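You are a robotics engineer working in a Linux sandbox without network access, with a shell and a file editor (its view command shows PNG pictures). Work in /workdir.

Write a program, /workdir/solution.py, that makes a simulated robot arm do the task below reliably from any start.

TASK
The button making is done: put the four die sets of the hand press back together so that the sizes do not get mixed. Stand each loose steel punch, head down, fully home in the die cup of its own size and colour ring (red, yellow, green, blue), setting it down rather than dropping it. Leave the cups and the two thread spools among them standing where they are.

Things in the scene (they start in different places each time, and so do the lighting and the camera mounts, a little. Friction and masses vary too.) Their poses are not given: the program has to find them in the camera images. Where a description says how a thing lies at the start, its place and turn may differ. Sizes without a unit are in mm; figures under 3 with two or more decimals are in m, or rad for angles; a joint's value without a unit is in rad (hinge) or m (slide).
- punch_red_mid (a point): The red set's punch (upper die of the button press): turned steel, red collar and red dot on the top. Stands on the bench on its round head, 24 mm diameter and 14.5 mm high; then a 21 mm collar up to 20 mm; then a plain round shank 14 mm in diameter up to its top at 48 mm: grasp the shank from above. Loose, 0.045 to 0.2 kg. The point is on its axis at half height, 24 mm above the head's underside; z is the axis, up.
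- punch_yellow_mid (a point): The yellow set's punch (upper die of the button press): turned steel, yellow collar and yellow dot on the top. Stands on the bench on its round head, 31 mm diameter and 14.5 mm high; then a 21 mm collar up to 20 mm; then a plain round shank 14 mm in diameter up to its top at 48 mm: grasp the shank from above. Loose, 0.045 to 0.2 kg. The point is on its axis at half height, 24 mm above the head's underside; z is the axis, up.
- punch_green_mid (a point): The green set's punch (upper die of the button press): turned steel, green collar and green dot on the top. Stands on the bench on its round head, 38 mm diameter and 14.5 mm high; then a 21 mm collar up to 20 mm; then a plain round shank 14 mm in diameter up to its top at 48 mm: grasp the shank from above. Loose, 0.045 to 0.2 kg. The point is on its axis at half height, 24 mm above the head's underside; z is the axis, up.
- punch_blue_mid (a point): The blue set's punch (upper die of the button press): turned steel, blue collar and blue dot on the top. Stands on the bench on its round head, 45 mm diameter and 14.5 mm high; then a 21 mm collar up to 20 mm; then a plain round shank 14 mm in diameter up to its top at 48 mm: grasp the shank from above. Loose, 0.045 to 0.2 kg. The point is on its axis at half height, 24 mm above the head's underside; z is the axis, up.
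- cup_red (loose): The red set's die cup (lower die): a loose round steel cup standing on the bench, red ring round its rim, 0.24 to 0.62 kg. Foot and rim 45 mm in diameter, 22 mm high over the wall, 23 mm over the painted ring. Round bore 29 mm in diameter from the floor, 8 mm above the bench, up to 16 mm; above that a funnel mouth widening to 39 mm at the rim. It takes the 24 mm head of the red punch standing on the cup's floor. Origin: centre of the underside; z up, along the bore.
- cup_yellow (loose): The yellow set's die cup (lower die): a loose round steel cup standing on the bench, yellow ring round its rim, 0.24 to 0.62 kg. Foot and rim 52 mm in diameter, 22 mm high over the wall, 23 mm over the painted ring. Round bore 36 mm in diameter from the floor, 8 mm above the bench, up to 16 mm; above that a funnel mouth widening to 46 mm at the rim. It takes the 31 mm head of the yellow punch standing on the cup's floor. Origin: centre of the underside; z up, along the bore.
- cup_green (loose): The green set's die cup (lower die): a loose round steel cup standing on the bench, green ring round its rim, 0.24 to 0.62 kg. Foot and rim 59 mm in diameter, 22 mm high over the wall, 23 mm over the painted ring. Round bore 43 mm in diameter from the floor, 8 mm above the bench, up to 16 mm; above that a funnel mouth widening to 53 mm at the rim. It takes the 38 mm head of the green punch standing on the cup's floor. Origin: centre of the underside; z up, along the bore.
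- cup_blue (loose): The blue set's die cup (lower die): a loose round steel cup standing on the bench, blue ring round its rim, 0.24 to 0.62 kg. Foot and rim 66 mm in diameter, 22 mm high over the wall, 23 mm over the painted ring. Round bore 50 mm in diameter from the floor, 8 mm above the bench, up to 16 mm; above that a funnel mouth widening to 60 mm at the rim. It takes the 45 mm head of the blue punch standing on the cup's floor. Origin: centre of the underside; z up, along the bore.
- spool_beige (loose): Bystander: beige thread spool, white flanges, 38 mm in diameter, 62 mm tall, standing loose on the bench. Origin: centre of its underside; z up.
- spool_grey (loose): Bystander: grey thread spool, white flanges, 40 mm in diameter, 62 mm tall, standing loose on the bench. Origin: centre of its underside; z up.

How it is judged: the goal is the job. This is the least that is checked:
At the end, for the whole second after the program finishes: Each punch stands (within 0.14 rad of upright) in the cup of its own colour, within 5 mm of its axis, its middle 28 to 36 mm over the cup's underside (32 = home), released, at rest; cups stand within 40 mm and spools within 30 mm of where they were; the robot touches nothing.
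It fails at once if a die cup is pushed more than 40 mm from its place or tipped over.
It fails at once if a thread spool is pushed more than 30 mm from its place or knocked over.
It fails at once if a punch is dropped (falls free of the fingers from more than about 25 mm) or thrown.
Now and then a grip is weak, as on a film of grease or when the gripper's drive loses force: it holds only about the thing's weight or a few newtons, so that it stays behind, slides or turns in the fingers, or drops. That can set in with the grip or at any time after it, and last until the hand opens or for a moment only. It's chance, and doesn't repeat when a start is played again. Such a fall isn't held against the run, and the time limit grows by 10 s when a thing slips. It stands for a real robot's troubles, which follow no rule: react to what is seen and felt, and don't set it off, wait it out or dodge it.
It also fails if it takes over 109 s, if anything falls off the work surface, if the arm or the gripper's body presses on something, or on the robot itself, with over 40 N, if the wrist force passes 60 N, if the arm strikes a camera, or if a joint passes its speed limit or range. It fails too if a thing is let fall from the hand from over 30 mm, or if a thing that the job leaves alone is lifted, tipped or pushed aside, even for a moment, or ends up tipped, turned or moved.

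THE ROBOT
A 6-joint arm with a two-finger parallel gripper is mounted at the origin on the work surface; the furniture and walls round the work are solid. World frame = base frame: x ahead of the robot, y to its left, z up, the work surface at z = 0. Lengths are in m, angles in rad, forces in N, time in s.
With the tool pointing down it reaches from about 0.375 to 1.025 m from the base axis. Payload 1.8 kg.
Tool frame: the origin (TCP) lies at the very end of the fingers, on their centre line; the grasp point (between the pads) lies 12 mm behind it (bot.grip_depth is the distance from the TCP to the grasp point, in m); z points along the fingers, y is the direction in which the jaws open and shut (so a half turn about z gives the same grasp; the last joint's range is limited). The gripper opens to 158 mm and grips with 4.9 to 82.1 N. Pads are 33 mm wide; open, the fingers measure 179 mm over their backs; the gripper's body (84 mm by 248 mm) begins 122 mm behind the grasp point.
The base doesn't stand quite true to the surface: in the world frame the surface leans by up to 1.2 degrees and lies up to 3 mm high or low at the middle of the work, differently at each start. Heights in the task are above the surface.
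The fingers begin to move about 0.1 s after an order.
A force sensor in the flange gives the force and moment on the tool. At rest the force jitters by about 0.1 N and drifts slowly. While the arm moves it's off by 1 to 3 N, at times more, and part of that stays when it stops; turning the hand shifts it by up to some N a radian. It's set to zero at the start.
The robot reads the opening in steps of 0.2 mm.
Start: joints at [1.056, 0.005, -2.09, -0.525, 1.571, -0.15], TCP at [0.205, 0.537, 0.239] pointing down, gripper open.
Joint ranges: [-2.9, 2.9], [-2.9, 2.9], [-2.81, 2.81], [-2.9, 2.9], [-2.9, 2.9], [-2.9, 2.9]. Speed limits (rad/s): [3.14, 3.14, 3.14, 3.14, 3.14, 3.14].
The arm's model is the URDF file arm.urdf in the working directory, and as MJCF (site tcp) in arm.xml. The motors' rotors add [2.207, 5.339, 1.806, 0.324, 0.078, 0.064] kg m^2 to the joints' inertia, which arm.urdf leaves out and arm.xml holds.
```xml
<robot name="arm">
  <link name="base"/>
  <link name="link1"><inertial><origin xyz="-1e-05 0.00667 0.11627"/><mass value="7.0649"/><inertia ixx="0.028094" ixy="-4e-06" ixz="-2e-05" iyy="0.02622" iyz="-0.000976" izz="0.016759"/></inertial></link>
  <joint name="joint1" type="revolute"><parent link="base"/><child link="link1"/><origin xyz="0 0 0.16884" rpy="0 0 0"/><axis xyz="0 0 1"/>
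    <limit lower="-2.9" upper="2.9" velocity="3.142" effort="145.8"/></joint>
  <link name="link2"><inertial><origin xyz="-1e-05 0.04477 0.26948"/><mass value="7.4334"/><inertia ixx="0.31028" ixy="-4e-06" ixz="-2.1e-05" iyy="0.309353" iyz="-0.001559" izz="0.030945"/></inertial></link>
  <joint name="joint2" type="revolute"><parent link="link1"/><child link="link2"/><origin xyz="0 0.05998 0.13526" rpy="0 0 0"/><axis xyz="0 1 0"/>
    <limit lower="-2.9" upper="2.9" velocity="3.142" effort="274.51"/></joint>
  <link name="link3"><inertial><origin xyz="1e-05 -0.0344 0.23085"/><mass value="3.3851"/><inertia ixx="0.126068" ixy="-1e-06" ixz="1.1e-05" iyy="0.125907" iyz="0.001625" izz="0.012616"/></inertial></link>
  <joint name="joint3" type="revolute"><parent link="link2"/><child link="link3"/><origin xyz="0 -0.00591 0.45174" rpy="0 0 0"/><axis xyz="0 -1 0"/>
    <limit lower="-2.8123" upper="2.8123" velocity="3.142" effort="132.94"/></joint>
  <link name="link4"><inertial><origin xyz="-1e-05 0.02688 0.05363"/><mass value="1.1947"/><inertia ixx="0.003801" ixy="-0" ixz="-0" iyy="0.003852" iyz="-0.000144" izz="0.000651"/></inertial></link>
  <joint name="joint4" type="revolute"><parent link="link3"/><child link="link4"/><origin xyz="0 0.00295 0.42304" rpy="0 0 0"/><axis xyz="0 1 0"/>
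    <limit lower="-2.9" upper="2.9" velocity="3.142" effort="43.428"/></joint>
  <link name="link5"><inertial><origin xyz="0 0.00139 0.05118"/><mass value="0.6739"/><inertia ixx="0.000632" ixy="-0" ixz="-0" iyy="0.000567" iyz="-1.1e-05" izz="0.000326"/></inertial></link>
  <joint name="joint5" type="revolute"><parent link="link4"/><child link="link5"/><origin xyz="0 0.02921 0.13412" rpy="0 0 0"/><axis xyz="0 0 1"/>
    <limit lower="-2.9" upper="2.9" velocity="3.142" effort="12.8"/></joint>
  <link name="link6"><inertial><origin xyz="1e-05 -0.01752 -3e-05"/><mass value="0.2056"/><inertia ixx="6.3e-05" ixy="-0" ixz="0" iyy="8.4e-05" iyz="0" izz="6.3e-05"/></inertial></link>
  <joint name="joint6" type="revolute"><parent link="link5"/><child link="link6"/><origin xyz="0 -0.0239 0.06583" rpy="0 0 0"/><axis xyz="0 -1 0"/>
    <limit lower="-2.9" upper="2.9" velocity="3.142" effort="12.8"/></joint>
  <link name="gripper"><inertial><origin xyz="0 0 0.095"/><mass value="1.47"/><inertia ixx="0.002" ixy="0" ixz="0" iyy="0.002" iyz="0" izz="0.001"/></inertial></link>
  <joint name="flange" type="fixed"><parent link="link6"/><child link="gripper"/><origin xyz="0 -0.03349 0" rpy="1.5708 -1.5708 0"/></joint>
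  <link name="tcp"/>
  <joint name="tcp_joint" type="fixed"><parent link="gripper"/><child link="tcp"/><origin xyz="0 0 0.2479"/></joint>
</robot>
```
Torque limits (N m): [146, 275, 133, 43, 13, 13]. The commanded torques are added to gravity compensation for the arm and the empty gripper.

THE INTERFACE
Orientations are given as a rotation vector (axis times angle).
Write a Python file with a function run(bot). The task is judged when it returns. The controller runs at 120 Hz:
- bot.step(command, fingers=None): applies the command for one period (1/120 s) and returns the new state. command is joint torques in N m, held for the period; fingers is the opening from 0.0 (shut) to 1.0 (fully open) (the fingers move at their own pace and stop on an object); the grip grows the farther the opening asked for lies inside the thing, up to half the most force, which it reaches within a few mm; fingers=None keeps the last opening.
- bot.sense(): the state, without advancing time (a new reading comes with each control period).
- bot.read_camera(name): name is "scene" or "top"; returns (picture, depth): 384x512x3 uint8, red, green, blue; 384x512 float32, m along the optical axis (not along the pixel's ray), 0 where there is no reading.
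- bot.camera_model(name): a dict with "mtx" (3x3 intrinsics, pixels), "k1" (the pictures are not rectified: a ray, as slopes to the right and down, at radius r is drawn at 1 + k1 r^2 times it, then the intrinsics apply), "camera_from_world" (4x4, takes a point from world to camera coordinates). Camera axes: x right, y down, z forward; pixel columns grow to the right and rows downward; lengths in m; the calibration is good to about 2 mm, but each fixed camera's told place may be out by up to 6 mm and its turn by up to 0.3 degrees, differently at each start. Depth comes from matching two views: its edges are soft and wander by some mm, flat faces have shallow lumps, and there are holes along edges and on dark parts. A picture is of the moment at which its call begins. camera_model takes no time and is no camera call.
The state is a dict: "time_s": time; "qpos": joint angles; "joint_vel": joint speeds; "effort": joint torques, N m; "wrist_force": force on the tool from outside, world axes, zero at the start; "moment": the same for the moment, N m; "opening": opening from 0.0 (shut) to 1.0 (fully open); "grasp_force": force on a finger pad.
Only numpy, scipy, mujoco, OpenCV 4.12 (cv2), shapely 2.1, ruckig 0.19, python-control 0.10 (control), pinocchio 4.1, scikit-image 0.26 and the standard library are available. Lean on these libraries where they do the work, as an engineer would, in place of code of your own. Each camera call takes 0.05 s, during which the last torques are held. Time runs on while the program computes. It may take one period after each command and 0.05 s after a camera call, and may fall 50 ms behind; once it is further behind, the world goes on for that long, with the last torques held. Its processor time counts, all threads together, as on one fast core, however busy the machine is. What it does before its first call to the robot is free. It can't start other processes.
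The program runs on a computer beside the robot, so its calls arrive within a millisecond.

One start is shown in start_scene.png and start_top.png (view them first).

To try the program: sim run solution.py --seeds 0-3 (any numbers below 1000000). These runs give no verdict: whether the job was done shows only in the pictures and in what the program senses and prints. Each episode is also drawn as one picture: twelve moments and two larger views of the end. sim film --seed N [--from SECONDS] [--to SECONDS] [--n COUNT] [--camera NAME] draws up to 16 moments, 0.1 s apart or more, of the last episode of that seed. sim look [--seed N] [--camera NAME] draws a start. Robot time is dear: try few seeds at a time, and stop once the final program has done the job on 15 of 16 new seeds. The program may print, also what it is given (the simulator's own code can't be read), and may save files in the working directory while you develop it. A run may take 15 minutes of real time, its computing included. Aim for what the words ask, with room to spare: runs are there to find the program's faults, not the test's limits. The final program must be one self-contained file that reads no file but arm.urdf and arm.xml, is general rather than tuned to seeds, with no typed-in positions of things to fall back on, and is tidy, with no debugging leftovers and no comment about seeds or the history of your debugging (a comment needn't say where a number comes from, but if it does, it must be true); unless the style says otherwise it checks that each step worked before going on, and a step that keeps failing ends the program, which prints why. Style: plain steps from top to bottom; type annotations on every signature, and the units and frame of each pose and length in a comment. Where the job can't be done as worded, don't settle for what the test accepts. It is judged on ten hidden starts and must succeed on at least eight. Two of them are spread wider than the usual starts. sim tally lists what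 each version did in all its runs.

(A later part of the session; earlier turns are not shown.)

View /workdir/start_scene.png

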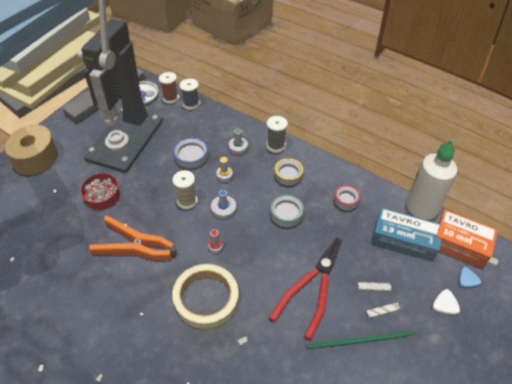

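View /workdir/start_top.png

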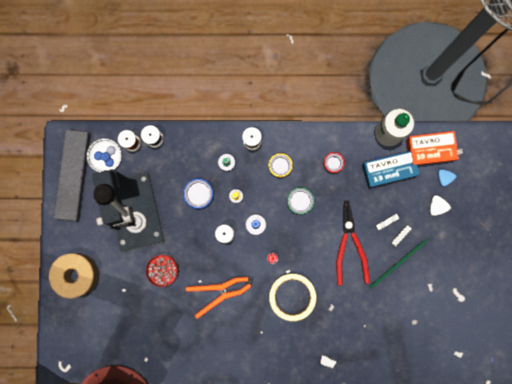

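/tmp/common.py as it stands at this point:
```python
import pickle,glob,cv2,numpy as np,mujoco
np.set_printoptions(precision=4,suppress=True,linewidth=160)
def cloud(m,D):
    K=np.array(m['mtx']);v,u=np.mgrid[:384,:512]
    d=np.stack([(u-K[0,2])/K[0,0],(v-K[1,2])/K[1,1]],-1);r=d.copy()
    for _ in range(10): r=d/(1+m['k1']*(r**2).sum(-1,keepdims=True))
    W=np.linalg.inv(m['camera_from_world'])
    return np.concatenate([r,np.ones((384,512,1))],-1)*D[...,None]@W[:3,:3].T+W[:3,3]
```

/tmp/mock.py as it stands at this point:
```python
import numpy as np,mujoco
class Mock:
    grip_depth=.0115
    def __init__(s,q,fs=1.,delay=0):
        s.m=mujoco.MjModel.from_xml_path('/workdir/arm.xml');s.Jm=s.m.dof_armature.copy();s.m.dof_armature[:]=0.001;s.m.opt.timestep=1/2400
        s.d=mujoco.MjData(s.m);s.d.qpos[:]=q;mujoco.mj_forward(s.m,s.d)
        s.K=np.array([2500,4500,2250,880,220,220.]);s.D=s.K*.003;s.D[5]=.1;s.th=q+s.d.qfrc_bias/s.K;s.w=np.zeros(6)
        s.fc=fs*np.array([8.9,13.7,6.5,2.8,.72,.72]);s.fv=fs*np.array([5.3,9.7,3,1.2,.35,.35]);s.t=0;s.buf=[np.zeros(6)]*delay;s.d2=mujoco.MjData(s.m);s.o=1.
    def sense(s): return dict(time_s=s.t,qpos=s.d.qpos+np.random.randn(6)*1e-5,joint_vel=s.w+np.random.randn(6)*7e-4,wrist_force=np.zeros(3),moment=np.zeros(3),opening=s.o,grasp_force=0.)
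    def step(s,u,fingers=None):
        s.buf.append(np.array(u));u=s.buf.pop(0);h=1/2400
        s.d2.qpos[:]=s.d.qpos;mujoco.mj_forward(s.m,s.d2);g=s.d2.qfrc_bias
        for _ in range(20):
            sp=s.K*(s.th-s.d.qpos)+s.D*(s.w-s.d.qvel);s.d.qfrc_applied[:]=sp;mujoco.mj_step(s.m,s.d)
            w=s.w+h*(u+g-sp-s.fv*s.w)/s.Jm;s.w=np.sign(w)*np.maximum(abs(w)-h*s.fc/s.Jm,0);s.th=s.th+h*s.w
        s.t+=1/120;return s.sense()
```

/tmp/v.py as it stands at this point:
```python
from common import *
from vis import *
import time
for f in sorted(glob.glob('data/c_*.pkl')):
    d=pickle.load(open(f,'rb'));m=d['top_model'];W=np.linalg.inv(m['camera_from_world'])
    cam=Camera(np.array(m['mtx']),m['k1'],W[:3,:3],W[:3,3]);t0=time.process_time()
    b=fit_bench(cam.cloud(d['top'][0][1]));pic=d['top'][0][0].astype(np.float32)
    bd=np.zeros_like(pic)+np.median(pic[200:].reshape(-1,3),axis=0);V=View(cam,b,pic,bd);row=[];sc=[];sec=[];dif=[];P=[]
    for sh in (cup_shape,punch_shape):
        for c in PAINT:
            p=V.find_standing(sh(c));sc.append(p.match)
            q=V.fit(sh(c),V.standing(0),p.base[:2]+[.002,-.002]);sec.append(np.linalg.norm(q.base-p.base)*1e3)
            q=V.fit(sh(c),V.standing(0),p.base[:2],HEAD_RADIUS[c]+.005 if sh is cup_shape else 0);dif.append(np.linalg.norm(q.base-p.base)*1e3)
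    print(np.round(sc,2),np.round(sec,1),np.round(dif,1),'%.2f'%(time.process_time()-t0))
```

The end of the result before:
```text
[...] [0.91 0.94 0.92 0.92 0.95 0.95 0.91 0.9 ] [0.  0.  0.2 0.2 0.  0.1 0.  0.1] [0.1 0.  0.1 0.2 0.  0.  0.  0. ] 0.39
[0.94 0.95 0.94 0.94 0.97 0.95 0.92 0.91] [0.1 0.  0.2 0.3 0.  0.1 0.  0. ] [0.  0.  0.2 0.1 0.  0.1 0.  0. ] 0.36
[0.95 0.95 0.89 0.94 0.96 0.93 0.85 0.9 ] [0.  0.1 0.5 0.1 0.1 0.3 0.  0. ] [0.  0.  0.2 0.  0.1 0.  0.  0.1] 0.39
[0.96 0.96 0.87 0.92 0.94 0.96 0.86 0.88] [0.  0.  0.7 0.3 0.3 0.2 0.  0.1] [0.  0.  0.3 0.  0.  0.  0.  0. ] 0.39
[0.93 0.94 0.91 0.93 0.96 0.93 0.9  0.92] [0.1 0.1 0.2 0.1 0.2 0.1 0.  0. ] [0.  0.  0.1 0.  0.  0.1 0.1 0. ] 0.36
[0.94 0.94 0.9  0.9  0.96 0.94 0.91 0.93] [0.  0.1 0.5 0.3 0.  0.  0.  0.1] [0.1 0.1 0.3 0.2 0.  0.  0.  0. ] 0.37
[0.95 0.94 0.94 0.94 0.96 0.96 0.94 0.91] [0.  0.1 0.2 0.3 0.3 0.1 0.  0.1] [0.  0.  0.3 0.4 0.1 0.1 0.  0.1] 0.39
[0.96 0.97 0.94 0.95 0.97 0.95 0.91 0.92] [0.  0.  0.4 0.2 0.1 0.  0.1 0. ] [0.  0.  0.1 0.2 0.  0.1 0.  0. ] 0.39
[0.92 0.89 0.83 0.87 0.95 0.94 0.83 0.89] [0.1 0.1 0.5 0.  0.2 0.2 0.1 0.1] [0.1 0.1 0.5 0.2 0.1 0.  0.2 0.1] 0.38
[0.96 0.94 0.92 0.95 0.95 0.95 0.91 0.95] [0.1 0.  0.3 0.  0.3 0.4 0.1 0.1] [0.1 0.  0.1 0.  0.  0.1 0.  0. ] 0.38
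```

```bash
cd /workdir; cat > parts/3_arm.py <<'E'
# ---------------------------------------------------------------- moving

PERIOD = 1 / 120
STROKE = 0.158         # full opening (m)
JOINT_SPEED = 1.6      # rad/s
JOINT_RANGE = 2.75     # rad, either way
DRY_FRICTION = np.array([8.0, 12.3, 5.8, 2.5, 0.65, 0.65])    # N m, a little under what was measured
VISCOUS_FRICTION = np.array([5.3, 9.7, 3.0, 1.2, 0.35, 0.35])  # N m s/rad
SPEED_GAIN = np.array([145.0, 290.0, 120.0, 21.0, 6.0, 3.2])   # N m s/rad


@dataclass
class Pose:
    """A pose of the tool."""
    position: Array  # TCP, m, world
    rotation: Array  # tool axes in the world frame

    def shifted(self, offset: Array) -> Pose:
        """The same pose moved by a world offset (m)."""
        return Pose(self.position + offset, self.rotation)

    def at_z(self, z: float) -> Pose:
        """The same pose at another world z (m)."""
        return self.shifted((z - self.position[2]) * UP)


def hand_rotation(yaw: float, lean: float = 0.0) -> Array:
    """Fingers down, turned by `yaw` about world z and leant by `lean` about the jaws' direction."""
    return Rotation.from_euler("ZXY", [yaw, np.pi, lean]).as_matrix()


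class Arm:
    """Kinematics, and a servo for joints that are elastic and have much friction."""

    def __init__(self, bot: Any) -> None:
        self.model = mujoco.MjModel.from_xml_path("arm.xml")
        self.data = mujoco.MjData(self.model)
        self.bot = bot
        self.state = bot.sense()
        self.target = np.array(self.state["qpos"])  # joint angles asked for
        self.motor = self.target.copy()             # joint angles without the elastic swing
        self.integral = np.zeros(6)                 # N m

    def pose(self, q: Array) -> Pose:
        self.data.qpos[:] = q
        mujoco.mj_kinematics(self.model, self.data)
        return Pose(self.data.site_xpos[0].copy(), self.data.site_xmat[0].reshape(3, 3).copy())

    def solve(self, pose: Pose, near: Array) -> Array:
        """Joint angles for a tool pose, on the same branch as `near`; NaN if there are none."""
        q, jacobian, quaternion, turn = near.copy(), np.zeros((6, 6)), np.zeros(4), np.zeros(3)
        for _ in range(30):
            now = self.pose(q)
            mujoco.mju_mat2Quat(quaternion, (pose.rotation @ now.rotation.T).ravel())
            mujoco.mju_quat2Vel(turn, quaternion, 1.0)
            error = np.concatenate([pose.position - now.position, turn])
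            if np.abs(error).max() < 1e-6:
                q[5] = (q[5] + np.pi) % (2 * np.pi) - np.pi
                return q if np.abs(q).max() < JOINT_RANGE and 0.3 < q[4] else np.full(6, np.nan)
            mujoco.mj_comPos(self.model, self.data)
            mujoco.mj_jacSite(self.model, self.data, jacobian[:3], jacobian[3:], 0)
            change = np.linalg.solve(jacobian, error)
            q += change / max(1.0, np.abs(change).max() / 0.6)
        return np.full(6, np.nan)

    def solve_all(self, poses: list[Pose], near: Array) -> Array:
        """Joint angles along a row of tool poses; NaN from the first that is out of reach."""
        path = np.full((len(poses), 6), np.nan)
        for i, pose in enumerate(poses):
            path[i] = near = self.solve(pose, near)
            if np.isnan(near[0]):
                break
        return path

    def line(self, start: Array, end: Pose, count: int = 8) -> Array:
        """Joint angles along the straight line from joint angles `start` to a tool pose."""
        first = self.pose(start)
        shares = np.linspace(0, 1, count)
        turns = Slerp([0, 1], Rotation.from_matrix([first.rotation, end.rotation]))(shares).as_matrix()
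        return self.solve_all([Pose(first.position + share * (end.position - first.position), turn)
                               for share, turn in zip(shares, turns)], start)

    def opening(self) -> float:
        """Gap between the pads (m)."""
        return self.state["opening"] * STROKE

    def servo(self, q: Array, speed: Array, acceleration: Array, gap: float | None = None) -> None:
        """One control period. `gap` is the opening to ask for (m)."""
        angles, motor_speed = self.state["qpos"], self.state["joint_vel"]
        wanted = speed + 13 * (q - self.motor) + 5 * (angles - self.motor)
        push = SPEED_GAIN * (wanted - motor_speed)
        self.integral += 13 * push * PERIOD
        self.data.qpos[:] = q
        mujoco.mj_fwdPosition(self.model, self.data)
        inertial = np.zeros(6)
        mujoco.mj_mulM(self.model, self.data, inertial, acceleration)
        friction = DRY_FRICTION * np.tanh(wanted / 0.012) + VISCOUS_FRICTION * speed
        self.state = self.bot.step(inertial + friction + push + self.integral, None if gap is None else gap / STROKE)
        self.motor += PERIOD * (motor_speed + self.state["joint_vel"]) / 2
        self.motor += PERIOD * 4 * (self.state["qpos"] - self.motor)
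        self.target = q

    def hold(self, duration: float, gap: float | None = None) -> Array:
        """Stand still, asking for an opening (m); return the mean wrist force (N, world)."""
        forces = []
        for _ in range(max(1, round(duration / PERIOD))):
            self.servo(self.target, np.zeros(6), np.zeros(6), gap)
            forces.append(self.state["wrist_force"])
        return np.mean(forces, axis=0)

    def rest(self) -> None:
        """Come to rest and let the joints' friction hold the arm while the program looks or plans."""
        self.hold(0.25)
        self.integral[:] = 0
        self.state = self.bot.step(np.zeros(6))

    def follow(self, path: Array, speed: float, stop: Callable[[], bool] = lambda: False) -> bool:
        """Follow joint angles at up to a TCP speed (m/s). Return False if `stop` cut the move short."""
        if np.isnan(path).any():
            raise Failure("a move leads out of the arm's reach")
        points = np.array([self.pose(q).position for q in path])
        times = np.maximum(np.linalg.norm(np.diff(points, axis=0), axis=1) / speed,
                           np.abs(np.diff(path, axis=0)).max(axis=1) / JOINT_SPEED)
        knots = np.r_[0, np.cumsum(times + 1e-5)]  # s at full speed
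        curve = CubicSpline(knots, path)
        pace, order, now = ruckig.Ruckig(1, PERIOD), ruckig.InputParameter(1), ruckig.OutputParameter(1)
        order.target_position = [knots[-1]]
        order.max_velocity, order.max_acceleration, order.max_jerk = [1.0], [3.0], [18.0]
        whole, result = True, ruckig.Result.Working
        while result == ruckig.Result.Working:
            result = pace.update(order, now)
            now.pass_to_input(order)
            s, rate, gain = now.new_position[0], now.new_velocity[0], now.new_acceleration[0]
            self.servo(curve(s), curve(s, 1) * rate, curve(s, 1) * gain + curve(s, 2) * rate ** 2)
            if whole and stop():
                whole = False
                order.control_interface = ruckig.ControlInterface.Velocity
                order.max_acceleration, order.max_jerk = [12.0], [300.0]
        return whole

    def move_straight(self, end: Pose, speed: float, stop: Callable[[], bool] = lambda: False) -> bool:
        return self.follow(self.line(self.target, end), speed, stop)


E
cat > parts/4_plan.py <<'E'
# ---------------------------------------------------------------- planning

CELL = 0.004          # side of a height map's cell (m)
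PAD_HALF_WIDTH = 0.0165
GRASP_GAP = 0.032     # opening round a shank before the grasp (m)
PAD_LOW = 0.025       # lowest point of the pads over the held punch's underside (m)
CARRY_GAP = 0.030     # under the carried punch: more than it can slide down in the fingers (m)
HOVER = 0.10          # world z of the TCP between grasps (m)
HIGH = 0.55           # world z of the TCP for passing over everything on the bench (m)
SAFE = 0.004          # least clearance accepted (m)


def hand_balls(gap: float) -> Array:
    """Balls (x, y, z, radius; m, tool frame) that cover the hand at an opening (m)."""
    balls = [(x, side * (gap / 2 + 0.005 + 0.05 * back), -back, 0.007 + 0.06 * back)
             for x in (-0.011, 0.011) for side in (-1, 1) for back in np.arange(0.007, 0.13, 0.014)]
    balls += [(0.0, y, z, 0.039) for y in np.linspace(-0.102, 0.102, 7) for z in (-0.156, -0.19, -0.225)]
    return np.array(balls + [(-0.04, 0.0, -0.15, 0.026), (0.0, 0.0, -0.28, 0.038), (0.0, 0.0, -0.325, 0.04)])


# Balls (x, y, z, radius; m, the link's frame) that cover the forearm and the wrist.
LINK_BALLS = {"link3": np.array([(0.0, -0.045, z, 0.05) for z in np.linspace(0.15, 0.42, 7)]),
              "link4": np.array([(0.0, y, 0.0, 0.052) for y in (-0.075, -0.04, -0.005, 0.025)]
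                                + [(0.0, 0.029, z, 0.037) for z in np.linspace(0.04, 0.2, 7)])}


class Obstacles:
    """What stands on the bench, as columns: parts from their known sizes, the rest from depth."""

    def __init__(self, bench: Bench, cloud: Array, known: list[tuple[Shape, Part]], ignored: list[Part]) -> None:
        """`cloud` has rows of world x, y and height over the bench (m)."""
        self.bench = bench
        self.origin = cloud[:, :2].min(axis=0)  # world xy of cell (0, 0), m
        cells = self.cell(cloud)
        heights = np.full(cells.max(axis=0) + 1, -1.0)
        np.maximum.at(heights, tuple(cells.T), cloud[:, 2])
        self.unseen = heights < -0.5
        heights[heights < 0.012] = 0.0
        centres = self.origin + CELL * np.moveaxis(np.indices(heights.shape), 0, -1)
        for part in [part for _, part in known] + ignored:
            middle = part.base + PUNCH_TOP / 2 * part.axis
            heights[(np.linalg.norm(centres - middle[:2], axis=-1) < 0.028) & (heights < PUNCH_TOP + 0.005)] = 0.0
        for shape, part in known:
            for radius, _, high, _ in shape:
                top = part.base + high * part.axis
                inside = np.linalg.norm(centres - top[:2], axis=-1) < radius + CELL / 4
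                rise = radius * np.linalg.norm(part.axis[:2])
                heights[inside] = np.maximum(heights[inside], top[2] + rise - bench.z(top))
        self.heights = heights
        tops = np.c_[centres[heights > 0], heights[heights > 0]]
        points = np.vstack([tops[tops[:, 2] > drop] - drop * UP for drop in np.arange(0, heights.max(), 0.01)])
        self.tree = cKDTree(points + bench.z(points)[:, None] * UP, balanced_tree=False)

    def cell(self, xy: Array) -> Array:
        return np.round((xy[..., :2] - self.origin) / CELL).astype(int)

    def clearance(self, arm: Arm, path: Array, gap: float) -> float:
        """Least distance (m) between robot and obstacles along joint angles, at an opening (m)."""
        if np.isnan(path).any():
            return -1.0
        hand, balls = hand_balls(gap), []
        for q in path:
            tool = arm.pose(q)
            balls.append(np.c_[tool.position + hand[:, :3] @ tool.rotation.T, hand[:, 3]])
            for name, local in LINK_BALLS.items():
                link = arm.data.body(name)
                balls.append(np.c_[link.xpos + local[:, :3] @ link.xmat.reshape(3, 3).T, local[:, 3]])
        centres, radii = np.vstack(balls)[:, :3], np.vstack(balls)[:, 3]
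        return float(np.min(np.minimum(self.tree.query(centres, distance_upper_bound=0.08)[0], 0.08) - radii))

    def carry_route(self, start: Array, goal: Array, radius: float) -> Array:
        """World points (m) for the underside of a head of some radius (m), between two places.

        The route keeps low and goes round things where it can.
        """
        def spread(values: Array, reach: float) -> Array:
            size = 2 * round(reach / CELL) + 1
            return cv2.dilate(values.astype(np.float32), cv2.getStructuringElement(cv2.MORPH_ELLIPSE, (size, size)))

        def costs(margin: float) -> Array:
            return np.maximum(spread(self.heights, radius + margin), spread(self.heights, 0.026 + margin) - 0.045)

        cost = 1 + 200 * costs(0.014) + 5 * spread(self.unseen, 0.02)
        cells = route_through_array(cost, tuple(self.cell(start)), tuple(self.cell(goal)))[0]
        xy = np.vstack([[start[:2]] * 12, self.origin + CELL * np.array(cells), [goal[:2]] * 12])
        xy = ndimage.gaussian_filter1d(xy, 3, axis=0, mode="nearest")
        along = np.r_[0, np.cumsum(np.linalg.norm(np.diff(xy, axis=0), axis=1))]
        stations = np.linspace(0, along[-1], max(3, round(along[-1] / CELL)))
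        xy = np.c_[np.interp(stations, along, xy[:, 0]), np.interp(stations, along, xy[:, 1])]
        below = costs(0.008)[tuple(self.cell(xy).T)]
        below = ndimage.gaussian_filter1d(ndimage.maximum_filter1d(below, 11), 3, mode="nearest")
        return np.c_[xy, self.bench.z(xy) + below + CARRY_GAP]


@dataclass
class Transfer:
    hover: Pose   # over the punch
    pick: Pose
    carry: Array  # joint angles from the lifted punch to over the cup
    place: Pose   # with the punch on the cup's floor


def plan_transfer(arm: Arm, obstacles: Obstacles, colour: str, punch: Part, cup: Part) -> Transfer:
    """Choose the turn and lean of the hand that keep the robot clear all the way."""
    route = obstacles.carry_route(punch.base, cup.base, HEAD_RADIUS[colour])
    depth = arm.bot.grip_depth
    options = []
    for lean in (0.0, 0.2, 0.4, 0.6):
        for sign in ((1,) if lean == 0 else (1, -1)):
            for yaw in np.linspace(-np.pi, np.pi, 16, endpoint=False):
                rotation = hand_rotation(yaw, sign * lean)
                height = PAD_LOW + depth * np.cos(lean) + PAD_HALF_WIDTH * np.sin(lean)
                grasp = Pose(height * UP + depth * rotation[:, 2], rotation)  # relative to the punch's underside
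                pick, place = grasp.shifted(punch.base), grasp.shifted(cup.base + CUP_FLOOR * UP)
                ends = arm.solve_all([pick, place], arm.target)
                room = obstacles.clearance(arm, ends, GRASP_GAP)
                if room > SAFE and abs(ends[0, 5] - ends[1, 5]) < np.pi:
                    effort = 0.008 * lean + 0.001 * abs(ends[0, 5] - arm.target[5])
                    options.append((min(room, 0.02) - effort, grasp, pick, place, ends))
        if any(option[0] > 0.012 for option in options):
            break
    for _, grasp, pick, place, ends in sorted(options, key=lambda option: -option[0]):
        carry = arm.solve_all([grasp.shifted(point) for point in route], ends[0])
        vertical = np.vstack([arm.line(ends[0], pick.at_z(HOVER), 4), arm.line(ends[1], place.at_z(HOVER), 4)])
        if (obstacles.clearance(arm, carry[::3], 2 * SHANK_RADIUS) > SAFE and not np.isnan(carry).any()
                and obstacles.clearance(arm, vertical, GRASP_GAP) > SAFE):
            return Transfer(pick.at_z(HOVER), pick, carry, place)
    raise Failure(f"no way to move the {colour} punch keeps the arm clear of the things round it")


def plan_travel(arm: Arm, obstacles: Obstacles, goal: Pose) -> list[Array]:
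    """Legs of joint angles for the empty hand: up if need be, across, and down to the goal."""
    here = arm.pose(arm.target)
    for z in (0.0, 0.14, 0.18, 0.25, 0.35, HIGH):
        rise = arm.line(arm.target, here.at_z(max(z, here.position[2])))
        if np.isnan(rise).any():
            break
        over = arm.solve(goal.at_z(max(z, goal.position[2])), rise[-1])
        if np.isnan(over).any():
            break
        across, drop = np.linspace(rise[-1], over, 24), arm.line(over, goal)
        if (obstacles.clearance(arm, across[1:-1], GRASP_GAP) > 3 * SAFE
                and obstacles.clearance(arm, drop, GRASP_GAP) > SAFE):
            return [leg for leg in (rise, across, drop) if np.abs(leg[-1] - leg[0]).max() > 1e-4]
    return []


E
cat > parts/5_main.py <<'E'
# ---------------------------------------------------------------- the steps

CAP_HEIGHT, CAP_RADIUS = 0.348, 0.029  # the yellow cap on the wrist: behind the TCP, and its radius (m)
LOOKOUT = Pose(np.array([0.21, -0.42, 0.12]), hand_rotation(0.0))  # out of the top camera's way
FOUND = 0.74     # least match of a part that is really there
CONTACT = 6.0    # rise of the wrist force that means contact (N)
ATTEMPTS = 4     # per punch


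@dataclass
class Scene:
    bench: Bench
    cloud: Array  # rows of world x, y and height over the bench (m)
    cups: dict[str, Part]
    punches: dict[str, Part]

    def obstacles(self, without: str | None = None) -> Obstacles:
        """Everything on the bench, except the punch of one colour."""
        known = [(cup_shape(colour), cup) for colour, cup in self.cups.items()]
        known += [(punch_shape(colour), punch) for colour, punch in self.punches.items() if colour != without]
        return Obstacles(self.bench, self.cloud, known, [self.punches[without]] if without else [])

    def off_centre(self, colour: str) -> float:
        """Distance (m) of a punch's middle from its cup's axis."""
        punch = self.punches[colour]
        return float(np.linalg.norm((punch.base + PUNCH_TOP / 2 * punch.axis - self.cups[colour].base)[:2]))

    def is_home(self, colour: str) -> bool:
        return self.off_centre(colour) < BORE_PLAY + 0.0013 and self.punches[colour].axis[2] > np.cos(0.12)


def told_camera(bot: Any) -> Camera:
    model = bot.camera_model("top")
    world_from_camera = np.linalg.inv(model["camera_from_world"])
    return Camera(np.array(model["mtx"]), model["k1"], world_from_camera[:3, :3], world_from_camera[:3, 3])


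def find_punch(view: View, colour: str, cups: dict[str, Part]) -> Part:
    shape = punch_shape(colour)
    inside = view.fit(shape, view.standing(CUP_FLOOR), cups[colour].base[:2])
    if inside.match > FOUND:
        return inside
    return view.find_standing(shape)


def survey(arm: Arm, camera: Camera, before: Scene | None) -> Scene:
    """Find the bench, the cups and the punches; cups are sought where they were seen before."""
    arm.rest()
    pictures, depths = zip(*[arm.bot.read_camera("top") for _ in range(3)])
    picture, depths = np.mean(pictures, axis=0, dtype=np.float32), np.array(depths)
    points = camera.cloud(depths.sum(axis=0) / np.maximum(np.sum(depths > 0, axis=0), 1))
    sensed = fit_bench(points)
    cloud = np.c_[points[:, :2], points[:, 2] - sensed.z(points)]
    cloud = cloud[cloud[:, 2] > -0.015]
    tool = arm.pose(arm.target).position
    if before:
        bench = before.bench
        cloud = cloud[(cloud[:, 2] < HOVER - 0.02) & (cloud[:, 0] > tool[0] + 0.07)]
        cloud = np.vstack([cloud, before.cloud[(before.cloud[:, 2] > HOVER - 0.02) | (before.cloud[:, 0] < tool[0] + 0.07)]])
    else:
        middle = sensed.under_pixel(camera, camera.matrix[:2, 2], 0.0)
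        bench = Bench(sensed.slope, -middle @ sensed.slope)
    ground = np.round(camera.project(points[np.abs(points[:, 2] - sensed.z(points)) < 0.004][::50])).astype(int)
    view = View(camera, bench, picture, np.zeros_like(picture) + np.median(picture[ground[:, 1], ground[:, 0]], axis=0))

    cups = {}
    for colour, radius in HEAD_RADIUS.items():
        shape = cup_shape(colour)
        cup = before and view.fit(shape, view.standing(0.0), before.cups[colour].base[:2], radius + BORE_PLAY)
        cups[colour] = cup if cup and cup.match > FOUND else view.find_standing(shape)
        if cups[colour].match < FOUND:
            raise Failure(f"the {colour} cup can't be found")
    for colour, cup in cups.items():
        corner, patch = window(camera, cup.base, picture)
        view.backdrop[patch] = draw(camera, cup_shape(colour), cup, corner, view.backdrop[patch])[0]
    punches = {colour: find_punch(view, colour, cups) for colour in HEAD_RADIUS}
    for colour, punch in punches.items():
        if punch.match < FOUND:
            raise Failure(f"the {colour} punch can't be found")
    return Scene(bench, cloud, cups, punches)


def sight_cap(arm: Arm, camera: Camera) -> tuple[Array, Array] | None:
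    """The wrist cap's centre as a world point (m) and as the pixel it is seen at, if it is seen."""
    arm.rest()
    picture = arm.bot.read_camera("top")[0].astype(np.float32)
    tool = arm.pose(arm.bot.sense()["qpos"])
    point = tool.position - CAP_HEIGHT * tool.rotation[:, 2]
    red, green, blue = np.moveaxis(picture, -1, 0)
    yellow = (green - blue - 0.25 * np.abs(red - 1.3 * green)) / (red + 40)
    centre = camera.project(point)
    radius = CAP_RADIUS * camera.matrix[0, 0] / ((point - camera.centre) @ camera.rotation[:, 2])
    spokes = np.array([[np.cos(a), np.sin(a)] for a in np.linspace(0, 2 * np.pi, 72, endpoint=False)])
    for _ in range(2):
        reach = np.linspace(0.2, 1.9, 200) * radius
        samples = centre + spokes[:, None] * reach[:, None]
        values = ndimage.map_coordinates(yellow, [samples[..., 1], samples[..., 0]], order=1)
        level = np.median(values[:, :20])
        edge = samples[np.arange(len(spokes)), np.argmax(values < level / 2, axis=1)]
        fit = least_squares(lambda x: np.linalg.norm(edge - x[:2], axis=1) - x[2], np.r_[edge.mean(axis=0), radius],
                            loss="cauchy", f_scale=0.3)
        centre = fit.x[:2]
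    print("cap", point, centre - camera.project(point), fit.x[2] / radius, np.mean(np.abs(fit.fun) < 0.7), level)  #DEV
    if level < 0.2 or abs(fit.x[2] / radius - 1) > 0.15 or np.mean(np.abs(fit.fun) < 0.7) < 0.5:
        return None
    return point, centre


def calibrate(arm: Arm, camera: Camera, scene: Scene) -> Camera:
    """Show the wrist cap to the top camera, high up and over the work, and correct the camera's pose."""
    arm.move_straight(arm.pose(arm.target).at_z(HIGH), 0.5)
    obstacles = scene.obstacles()
    places = np.array([part.base[:2] for part in [*scene.cups.values(), *scene.punches.values()]])
    low, high = places.min(axis=0), places.max(axis=0)
    spots = [np.r_[camera.centre[:2], HIGH]]
    spots += [np.r_[x, y, HOVER + 0.06] for x, y in ((high[0], high[1] - 0.04), (high[0], low[1]), (low[0], low[1]))]
    sightings = []
    for spot in spots:
        arm.rest()
        legs = plan_travel(arm, obstacles, Pose(spot, hand_rotation(-np.pi / 2)))
        for leg in legs:
            arm.follow(leg, 0.7)
        sighting = sight_cap(arm, camera) if legs else None
        if sighting:
            sightings.append(sighting)
    if len(sightings) < 2:
        raise Failure("the top camera doesn't see the wrist cap, so it can't be calibrated")
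    points, pixels = map(np.array, zip(*sightings))

    def corrected(x: Array) -> Camera:
        return Camera(camera.matrix, camera.k1, Rotation.from_rotvec(x[:3]).as_matrix() @ camera.rotation,
                      camera.centre + x[3:])

    spread = np.repeat([0.003, 0.004], 3)  # expected error of the told turn (rad) and place (m)
    fit = least_squares(lambda x: np.r_[(corrected(x).project(points) - pixels).ravel() / 0.25, x / spread],
                        np.zeros(6), x_scale=spread)
    print("calib", fit.x * 1000, fit.fun[:-6] * 0.25)  #DEV
    return corrected(fit.x)


def travel(arm: Arm, obstacles: Obstacles, goal: Pose) -> None:
    legs = plan_travel(arm, obstacles, goal)
    if not legs:
        raise Failure(f"no free way for the hand to {goal.position.round(3)}")
    for leg in legs:
        arm.follow(leg, 0.5)


def contact_guard(arm: Arm) -> tuple[Callable[[], bool], Array]:
    """A test for the tool being pushed up, and the present wrist force (N, world) it counts from."""
    zero = arm.hold(0.15)
    return lambda: arm.state["wrist_force"][2] - zero[2] > CONTACT, zero


def holds_punch(arm: Arm) -> bool:
    return abs(arm.opening() - 2 * SHANK_RADIUS) < 0.004


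def grasp(arm: Arm, pick: Pose) -> bool:
    """Lower the fingers round the shank and shut them."""
    if not arm.move_straight(pick.shifted(0.035 * UP), 0.2) or not arm.move_straight(pick, 0.07, contact_guard(arm)[0]):
        return False
    arm.hold(0.1)
    arm.hold(0.45, gap=0.0)
    print("grasp", arm.opening(), arm.state["grasp_force"], (arm.pose(arm.state["qpos"]).position - pick.position) * 1000)  #DEV
    return holds_punch(arm)


def carry(arm: Arm, path: Array) -> bool:
    """Lift the punch and take it to over its cup, stopping if it leaves the fingers."""
    def lost() -> bool:
        return not holds_punch(arm)

    if not arm.move_straight(arm.pose(path[0]), 0.1, lost):
        return False
    return arm.follow(path, 0.14, lost)


def set_down(arm: Arm, place: Pose) -> bool:
    """Lower the punch until the cup's floor takes it, giving way sideways if it meets the funnel."""
    arm.hold(0.1)
    touched, zero = contact_guard(arm)
    for _ in range(5):
        arm.move_straight(place.shifted(-0.006 * UP), 0.03, lambda: touched() or not holds_punch(arm))
        force = arm.hold(0.1) - zero
        now = arm.pose(arm.state["qpos"])
        print("down", force, (now.position - place.position) * 1000, arm.opening(), arm.state["grasp_force"])  #DEV
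        sideways = np.linalg.norm(force[:2])
        if now.position[2] < place.position[2] + 0.005 or sideways < 2.5 or not holds_punch(arm):
            break
        nudge = np.r_[0.002 * force[:2] / sideways, 0.0]
        place = place.shifted(nudge)
        arm.move_straight(arm.pose(arm.target).shifted(nudge + 0.003 * UP), 0.03)
    return holds_punch(arm)


def let_go(arm: Arm) -> None:
    """Open the fingers and draw them straight up."""
    arm.hold(0.4, gap=GRASP_GAP)
    if arm.opening() < GRASP_GAP - 0.005:
        raise Failure("the fingers don't open")
    here = arm.pose(arm.target)
    arm.move_straight(here.at_z(max(HOVER, here.position[2] + 0.01)), 0.15)


def put_sets_together(bot: Any) -> None:
    arm = Arm(bot)
    arm.hold(PERIOD, gap=GRASP_GAP)

    # 1. Get a first idea of the bench, then calibrate the top camera against the arm and look again.
    camera = told_camera(bot)
    scene = survey(arm, camera, None)
    camera = calibrate(arm, camera, scene)
    travel(arm, scene.obstacles(), LOOKOUT)
    scene = survey(arm, camera, scene)

    # 2. Move one punch at a time, and look after each, until all are seen to be home.
    tries = dict.fromkeys(HEAD_RADIUS, 0)
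    while loose := [colour for colour in HEAD_RADIUS if not scene.is_home(colour)]:
        colour = min(loose, key=tries.get)
        if tries[colour] == ATTEMPTS:
            raise Failure(f"the {colour} punch isn't home after {ATTEMPTS} tries")
        tries[colour] += 1
        obstacles = scene.obstacles(without=colour)
        transfer = plan_transfer(arm, obstacles, colour, scene.punches[colour], scene.cups[colour])
        print(colour, arm.bot.sense()["time_s"], scene.punches[colour].base, scene.cups[colour].base, transfer.pick.rotation[:, 2], transfer.pick.rotation[:, 1])  #DEV
        travel(arm, obstacles, transfer.hover)
        if not grasp(arm, transfer.pick):
            print(f"missed the {colour} punch")
        elif not (carry(arm, transfer.carry) and set_down(arm, transfer.place)):
            print(f"the {colour} punch slipped out of the fingers")
        let_go(arm)
        arm.rest()
        travel(arm, obstacles, LOOKOUT)
        old = scene  #DEV
        scene = survey(arm, camera, scene)
        print("  seen", (scene.punches[colour].base - scene.cups[colour].base) * 1000, scene.punches[colour].axis, [round(p.match, 2) for p in [*scene.punches.values(), *scene.cups.values()]], "cups moved", [round(1000 * float(np.linalg.norm(scene.cups[c].base - old.cups[c].base)), 1) for c in PAINT])  #DEV


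def run(bot: Any) -> None:
    try:
        put_sets_together(bot)
        print("all four punches are home")
    except Failure as failure:
        print(f"stopped: {failure}")
E
cat > parts/dev_tail.py <<'E'

import pickle, time as _time
np.set_printoptions(precision=3, suppress=True, linewidth=200)
_run = run
class _Log:
    def __init__(s, bot): s.b = bot; s.L = []; s.P = []; s.arm = None
    def __getattr__(s, n): return getattr(s.b, n)
    def step(s, u, f=None):
        st = s.b.step(u, f); s.L.append(np.r_[st['time_s'], st['qpos'], _ARM[0].target, u, st['wrist_force'], st['opening'], st['grasp_force']]); return st
    def read_camera(s, n):
        r = s.b.read_camera(n); s.P.append((s.b.sense()['time_s'], n, r)); return r
_ARM = []; _SC = []
_init = Arm.__init__
def _i(s, bot): _ARM.append(s); _init(s, bot)
Arm.__init__ = _i
_survey = survey
def survey(arm, camera, *a):
    try: return _survey(arm, camera, *a)
    finally: _SC.append((len(arm.bot.P), vars(camera)))
def run(bot):
    b = _Log(bot); tag = 'data/r_%d.pkl' % int(_time.time() * 1000)
    try: _run(b)
    finally:
        print(tag); pickle.dump((np.array(b.L), b.P, _SC, bot.camera_model('top')), open(tag, 'wb'))
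E
cat > build.sh <<'E'
cat parts/[1-5]_*.py parts/dev_tail.py > dev.py; cat parts/[1-5]_*.py > /tmp/sol.py
cat parts/[1-5]_*.py | grep -v '#DEV' > solution.py
E
sh build.sh
cat > /tmp/plan_test.py <<'E'
from common import *
from sol import *
import sol,time
from mock import Mock
class B(Mock):
    def __init__(s,d): super().__init__(d['state']['qpos']);s.D_=d;s.k=0
    def camera_model(s,n): return s.D_[n+'_model']
    def read_camera(s,n): s.k+=1;return s.D_[n][s.k%3]
tiles=[]
for f in sorted(glob.glob('data/c_*.pkl')):
    b=B(pickle.load(open(f,'rb')));arm=Arm(b);arm.rest=lambda:None;cam=told_camera(b);t0=time.process_time();sc=survey(arm,cam,None);ts=time.process_time()-t0
    ql=arm.solve(LOOKOUT,np.array([-1.2,0,-2.3,-.8,1.57,0]));out=[];im=cv2.resize(b.D_['top'][0][0][100:300,90:380,::-1],None,fx=1.3,fy=1.3)
    for c in PAINT:
        arm.target=ql;t0=time.process_time();ob=sc.obstacles(c)
        try:
            T=plan_transfer(arm,ob,c,sc.punches[c],sc.cups[c]);legs=plan_travel(arm,ob,T.hover);dt=time.process_time()-t0
            ends=arm.solve_all([T.pick,T.place],ql);arm.target=arm.solve(T.place.at_z(HOVER),ql);l2=plan_travel(arm,ob,LOOKOUT)
            P=np.array([arm.pose(q).position for q in T.carry])
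            out.append('lean %.1f room %2.0f/%2.0f z %3.0f legs %d%d %.2fs'%(np.arccos(-T.pick.rotation[2,2]*.999999),1e3*ob.clearance(arm,ends,GRASP_GAP),1e3*ob.clearance(arm,T.carry,.014),P[:,2].max()*1e3,len(legs),len(l2),dt))
            cv2.polylines(im,[((cam.project(P*[1,1,0]+[0,0,.02])-[90,100])*1.3).astype(np.int32)],False,PAINT[c][::-1],1)
        except Failure as e: out.append(str(e))
    print('%.2f'%ts,' | '.join(out));tiles.append(im)
cv2.imwrite('/tmp/T.png',np.vstack([np.hstack(tiles[i:i+4]) for i in range(0,20,4)]))
E
OMP_NUM_THREADS=1 python3 /tmp/plan_test.py
```

View /tmp/T.png

```text
0.35 lean 0.0 room 10/11 z  80 legs 11 0.12s | lean 0.0 room  9/28 z  78 legs 11 0.11s | lean 0.0 room  9/28 z  76 legs 11 0.12s | lean 0.0 room  9/12 z  80 legs 11 0.12s
0.33 lean 0.0 room 10/28 z  77 legs 11 0.10s | lean 0.0 room  9/28 z  77 legs 11 0.11s | lean 0.0 room  9/28 z  79 legs 11 0.10s | lean 0.0 room  9/15 z  79 legs 11 0.11s
0.33 lean 0.0 room 10/28 z  78 legs 11 0.10s | lean 0.0 room  9/28 z  78 legs 11 0.10s | lean 0.2 room 10/22 z  82 legs 11 0.10s | lean 0.0 room  9/28 z  76 legs 11 0.11s
0.33 lean 0.2 room 11/21 z  81 legs 11 0.12s | lean 0.0 room  9/21 z  79 legs 11 0.11s | lean 0.0 room  9/28 z  78 legs 11 0.09s | lean 0.0 room  9/22 z  76 legs 11 0.11s
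0.32 lean 0.2 room 10/10 z  80 legs 11 0.11s | lean 0.0 room  9/28 z  78 legs 11 0.11s | lean 0.0 room  9/28 z  80 legs 11 0.11s | lean 0.0 room  9/28 z  78 legs 11 0.12s
0.34 lean 0.0 room  9/23 z  77 legs 11 0.12s | lean 0.0 room  9/20 z  80 legs 11 0.18s | lean 0.0 room  9/20 z  78 legs 11 0.13s | lean 0.0 room  9/28 z  78 legs 11 0.12s
0.34 lean 0.0 room 10/28 z  79 legs 11 0.13s | lean 0.0 room  9/19 z  77 legs 11 0.11s | lean 0.0 room  9/11 z  78 legs 11 0.12s | lean 0.0 room  9/28 z  78 legs 11 0.12s
0.34 lean 0.0 room  9/28 z  78 legs 11 0.10s | lean 0.0 room  9/14 z  79 legs 11 0.12s | lean 0.0 room  9/28 z  79 legs 11 0.11s | lean 0.0 room  9/22 z  78 legs 11 0.11s
0.33 lean 0.0 room 10/28 z  78 legs 11 0.10s | lean 0.0 room 10/24 z  79 legs 11 0.11s | lean 0.0 room 10/27 z  78 legs 11 0.12s | lean 0.0 room  9/28 z  78 legs 11 0.11s
0.35 lean 0.2 room 11/28 z  85 legs 11 0.12s | lean 0.0 room  9/28 z  77 legs 11 0.12s | lean 0.2 room 11/22 z  85 legs 11 0.11s | lean 0.0 room  9/28 z  78 legs 11 0.11s
0.34 lean 0.0 room 10/23 z  77 legs 11 0.10s | lean 0.0 room  9/23 z  80 legs 11 0.10s | lean 0.0 room  9/26 z  77 legs 11 0.11s | lean 0.0 room  9/28 z  79 legs 11 0.12s
0.34 lean 0.0 room 10/13 z  78 legs 11 0.11s | lean 0.0 room  9/28 z  78 legs 11 0.11s | lean 0.0 room  9/28 z  78 legs 11 0.10s | lean 0.0 room 10/28 z  79 legs 11 0.11s
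0.34 lean 0.0 room  9/22 z  79 legs 11 0.11s | lean 0.0 room  9/28 z  76 legs 11 0.10s | lean 0.0 room  9/28 z  80 legs 11 0.10s | lean 0.0 room  9/23 z  79 legs 11 0.11s
0.34 lean 0.0 room 10/28 z  77 legs 11 0.12s | lean 0.0 room  9/28 z  78 legs 11 0.11s | lean 0.0 room  9/28 z  78 legs 11 0.12s | lean 0.0 room  9/28 z  79 legs 11 0.10s
0.34 lean 0.2 room 11/23 z  82 legs 11 0.11s | lean 0.2 room 10/28 z  80 legs 11 0.12s | lean 0.0 room  9/28 z  78 legs 11 0.12s | lean 0.0 room  9/28 z  79 legs 11 0.10s
0.33 lean 0.0 room 10/28 z  79 legs 11 0.10s | lean 0.0 room  9/28 z  76 legs 11 0.10s | lean 0.2 room 11/26 z  84 legs 11 0.12s | lean 0.0 room  9/28 z  78 legs 11 0.10s
0.34 lean 0.0 room 10/28 z  79 legs 11 0.11s | lean 0.0 room  9/21 z  77 legs 11 0.11s | lean 0.0 room  9/28 z  79 legs 11 0.10s | lean 0.2 room 10/28 z  81 legs 11 0.12s
0.32 lean 0.0 room  9/28 z  76 legs 11 0.09s | lean 0.2 room 11/22 z  84 legs 11 0.12s | lean 0.0 room  9/26 z  80 legs 11 0.10s | lean 0.0 room  9/21 z  79 legs 11 0.11s
0.32 lean 0.2 room 10/25 z  83 legs 11 0.11s | lean 0.2 room 11/28 z  84 legs 11 0.09s | lean 0.0 room  9/28 z  77 legs 11 0.11s | lean 0.2 room 11/28 z  81 legs 11 0.12s
0.32 lean 0.0 room 10/23 z  80 legs 11 0.10s | lean 0.0 room  9/28 z  77 legs 11 0.11s | lean 0.2 room 11/28 z  83 legs 11 0.11s | lean 0.0 room  9/27 z  76 legs 11 0.11s
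0.34 lean 0.0 room  9/28 z  76 legs 11 0.09s | lean 0.0 room  9/25 z  78 legs 11 0.11s | lean 0.0 room  9/21 z  78 legs 11 0.12s | lean 0.0 room  9/28 z  80 legs 11 0.11s
0.33 lean 0.2 room 11/17 z  79 legs 11 0.10s | lean 0.0 room  9/28 z  80 legs 11 0.10s | lean 0.0 room  9/28 z  79 legs 11 0.11s | lean 0.0 room  9/22 z  77 legs 11 0.11s
```

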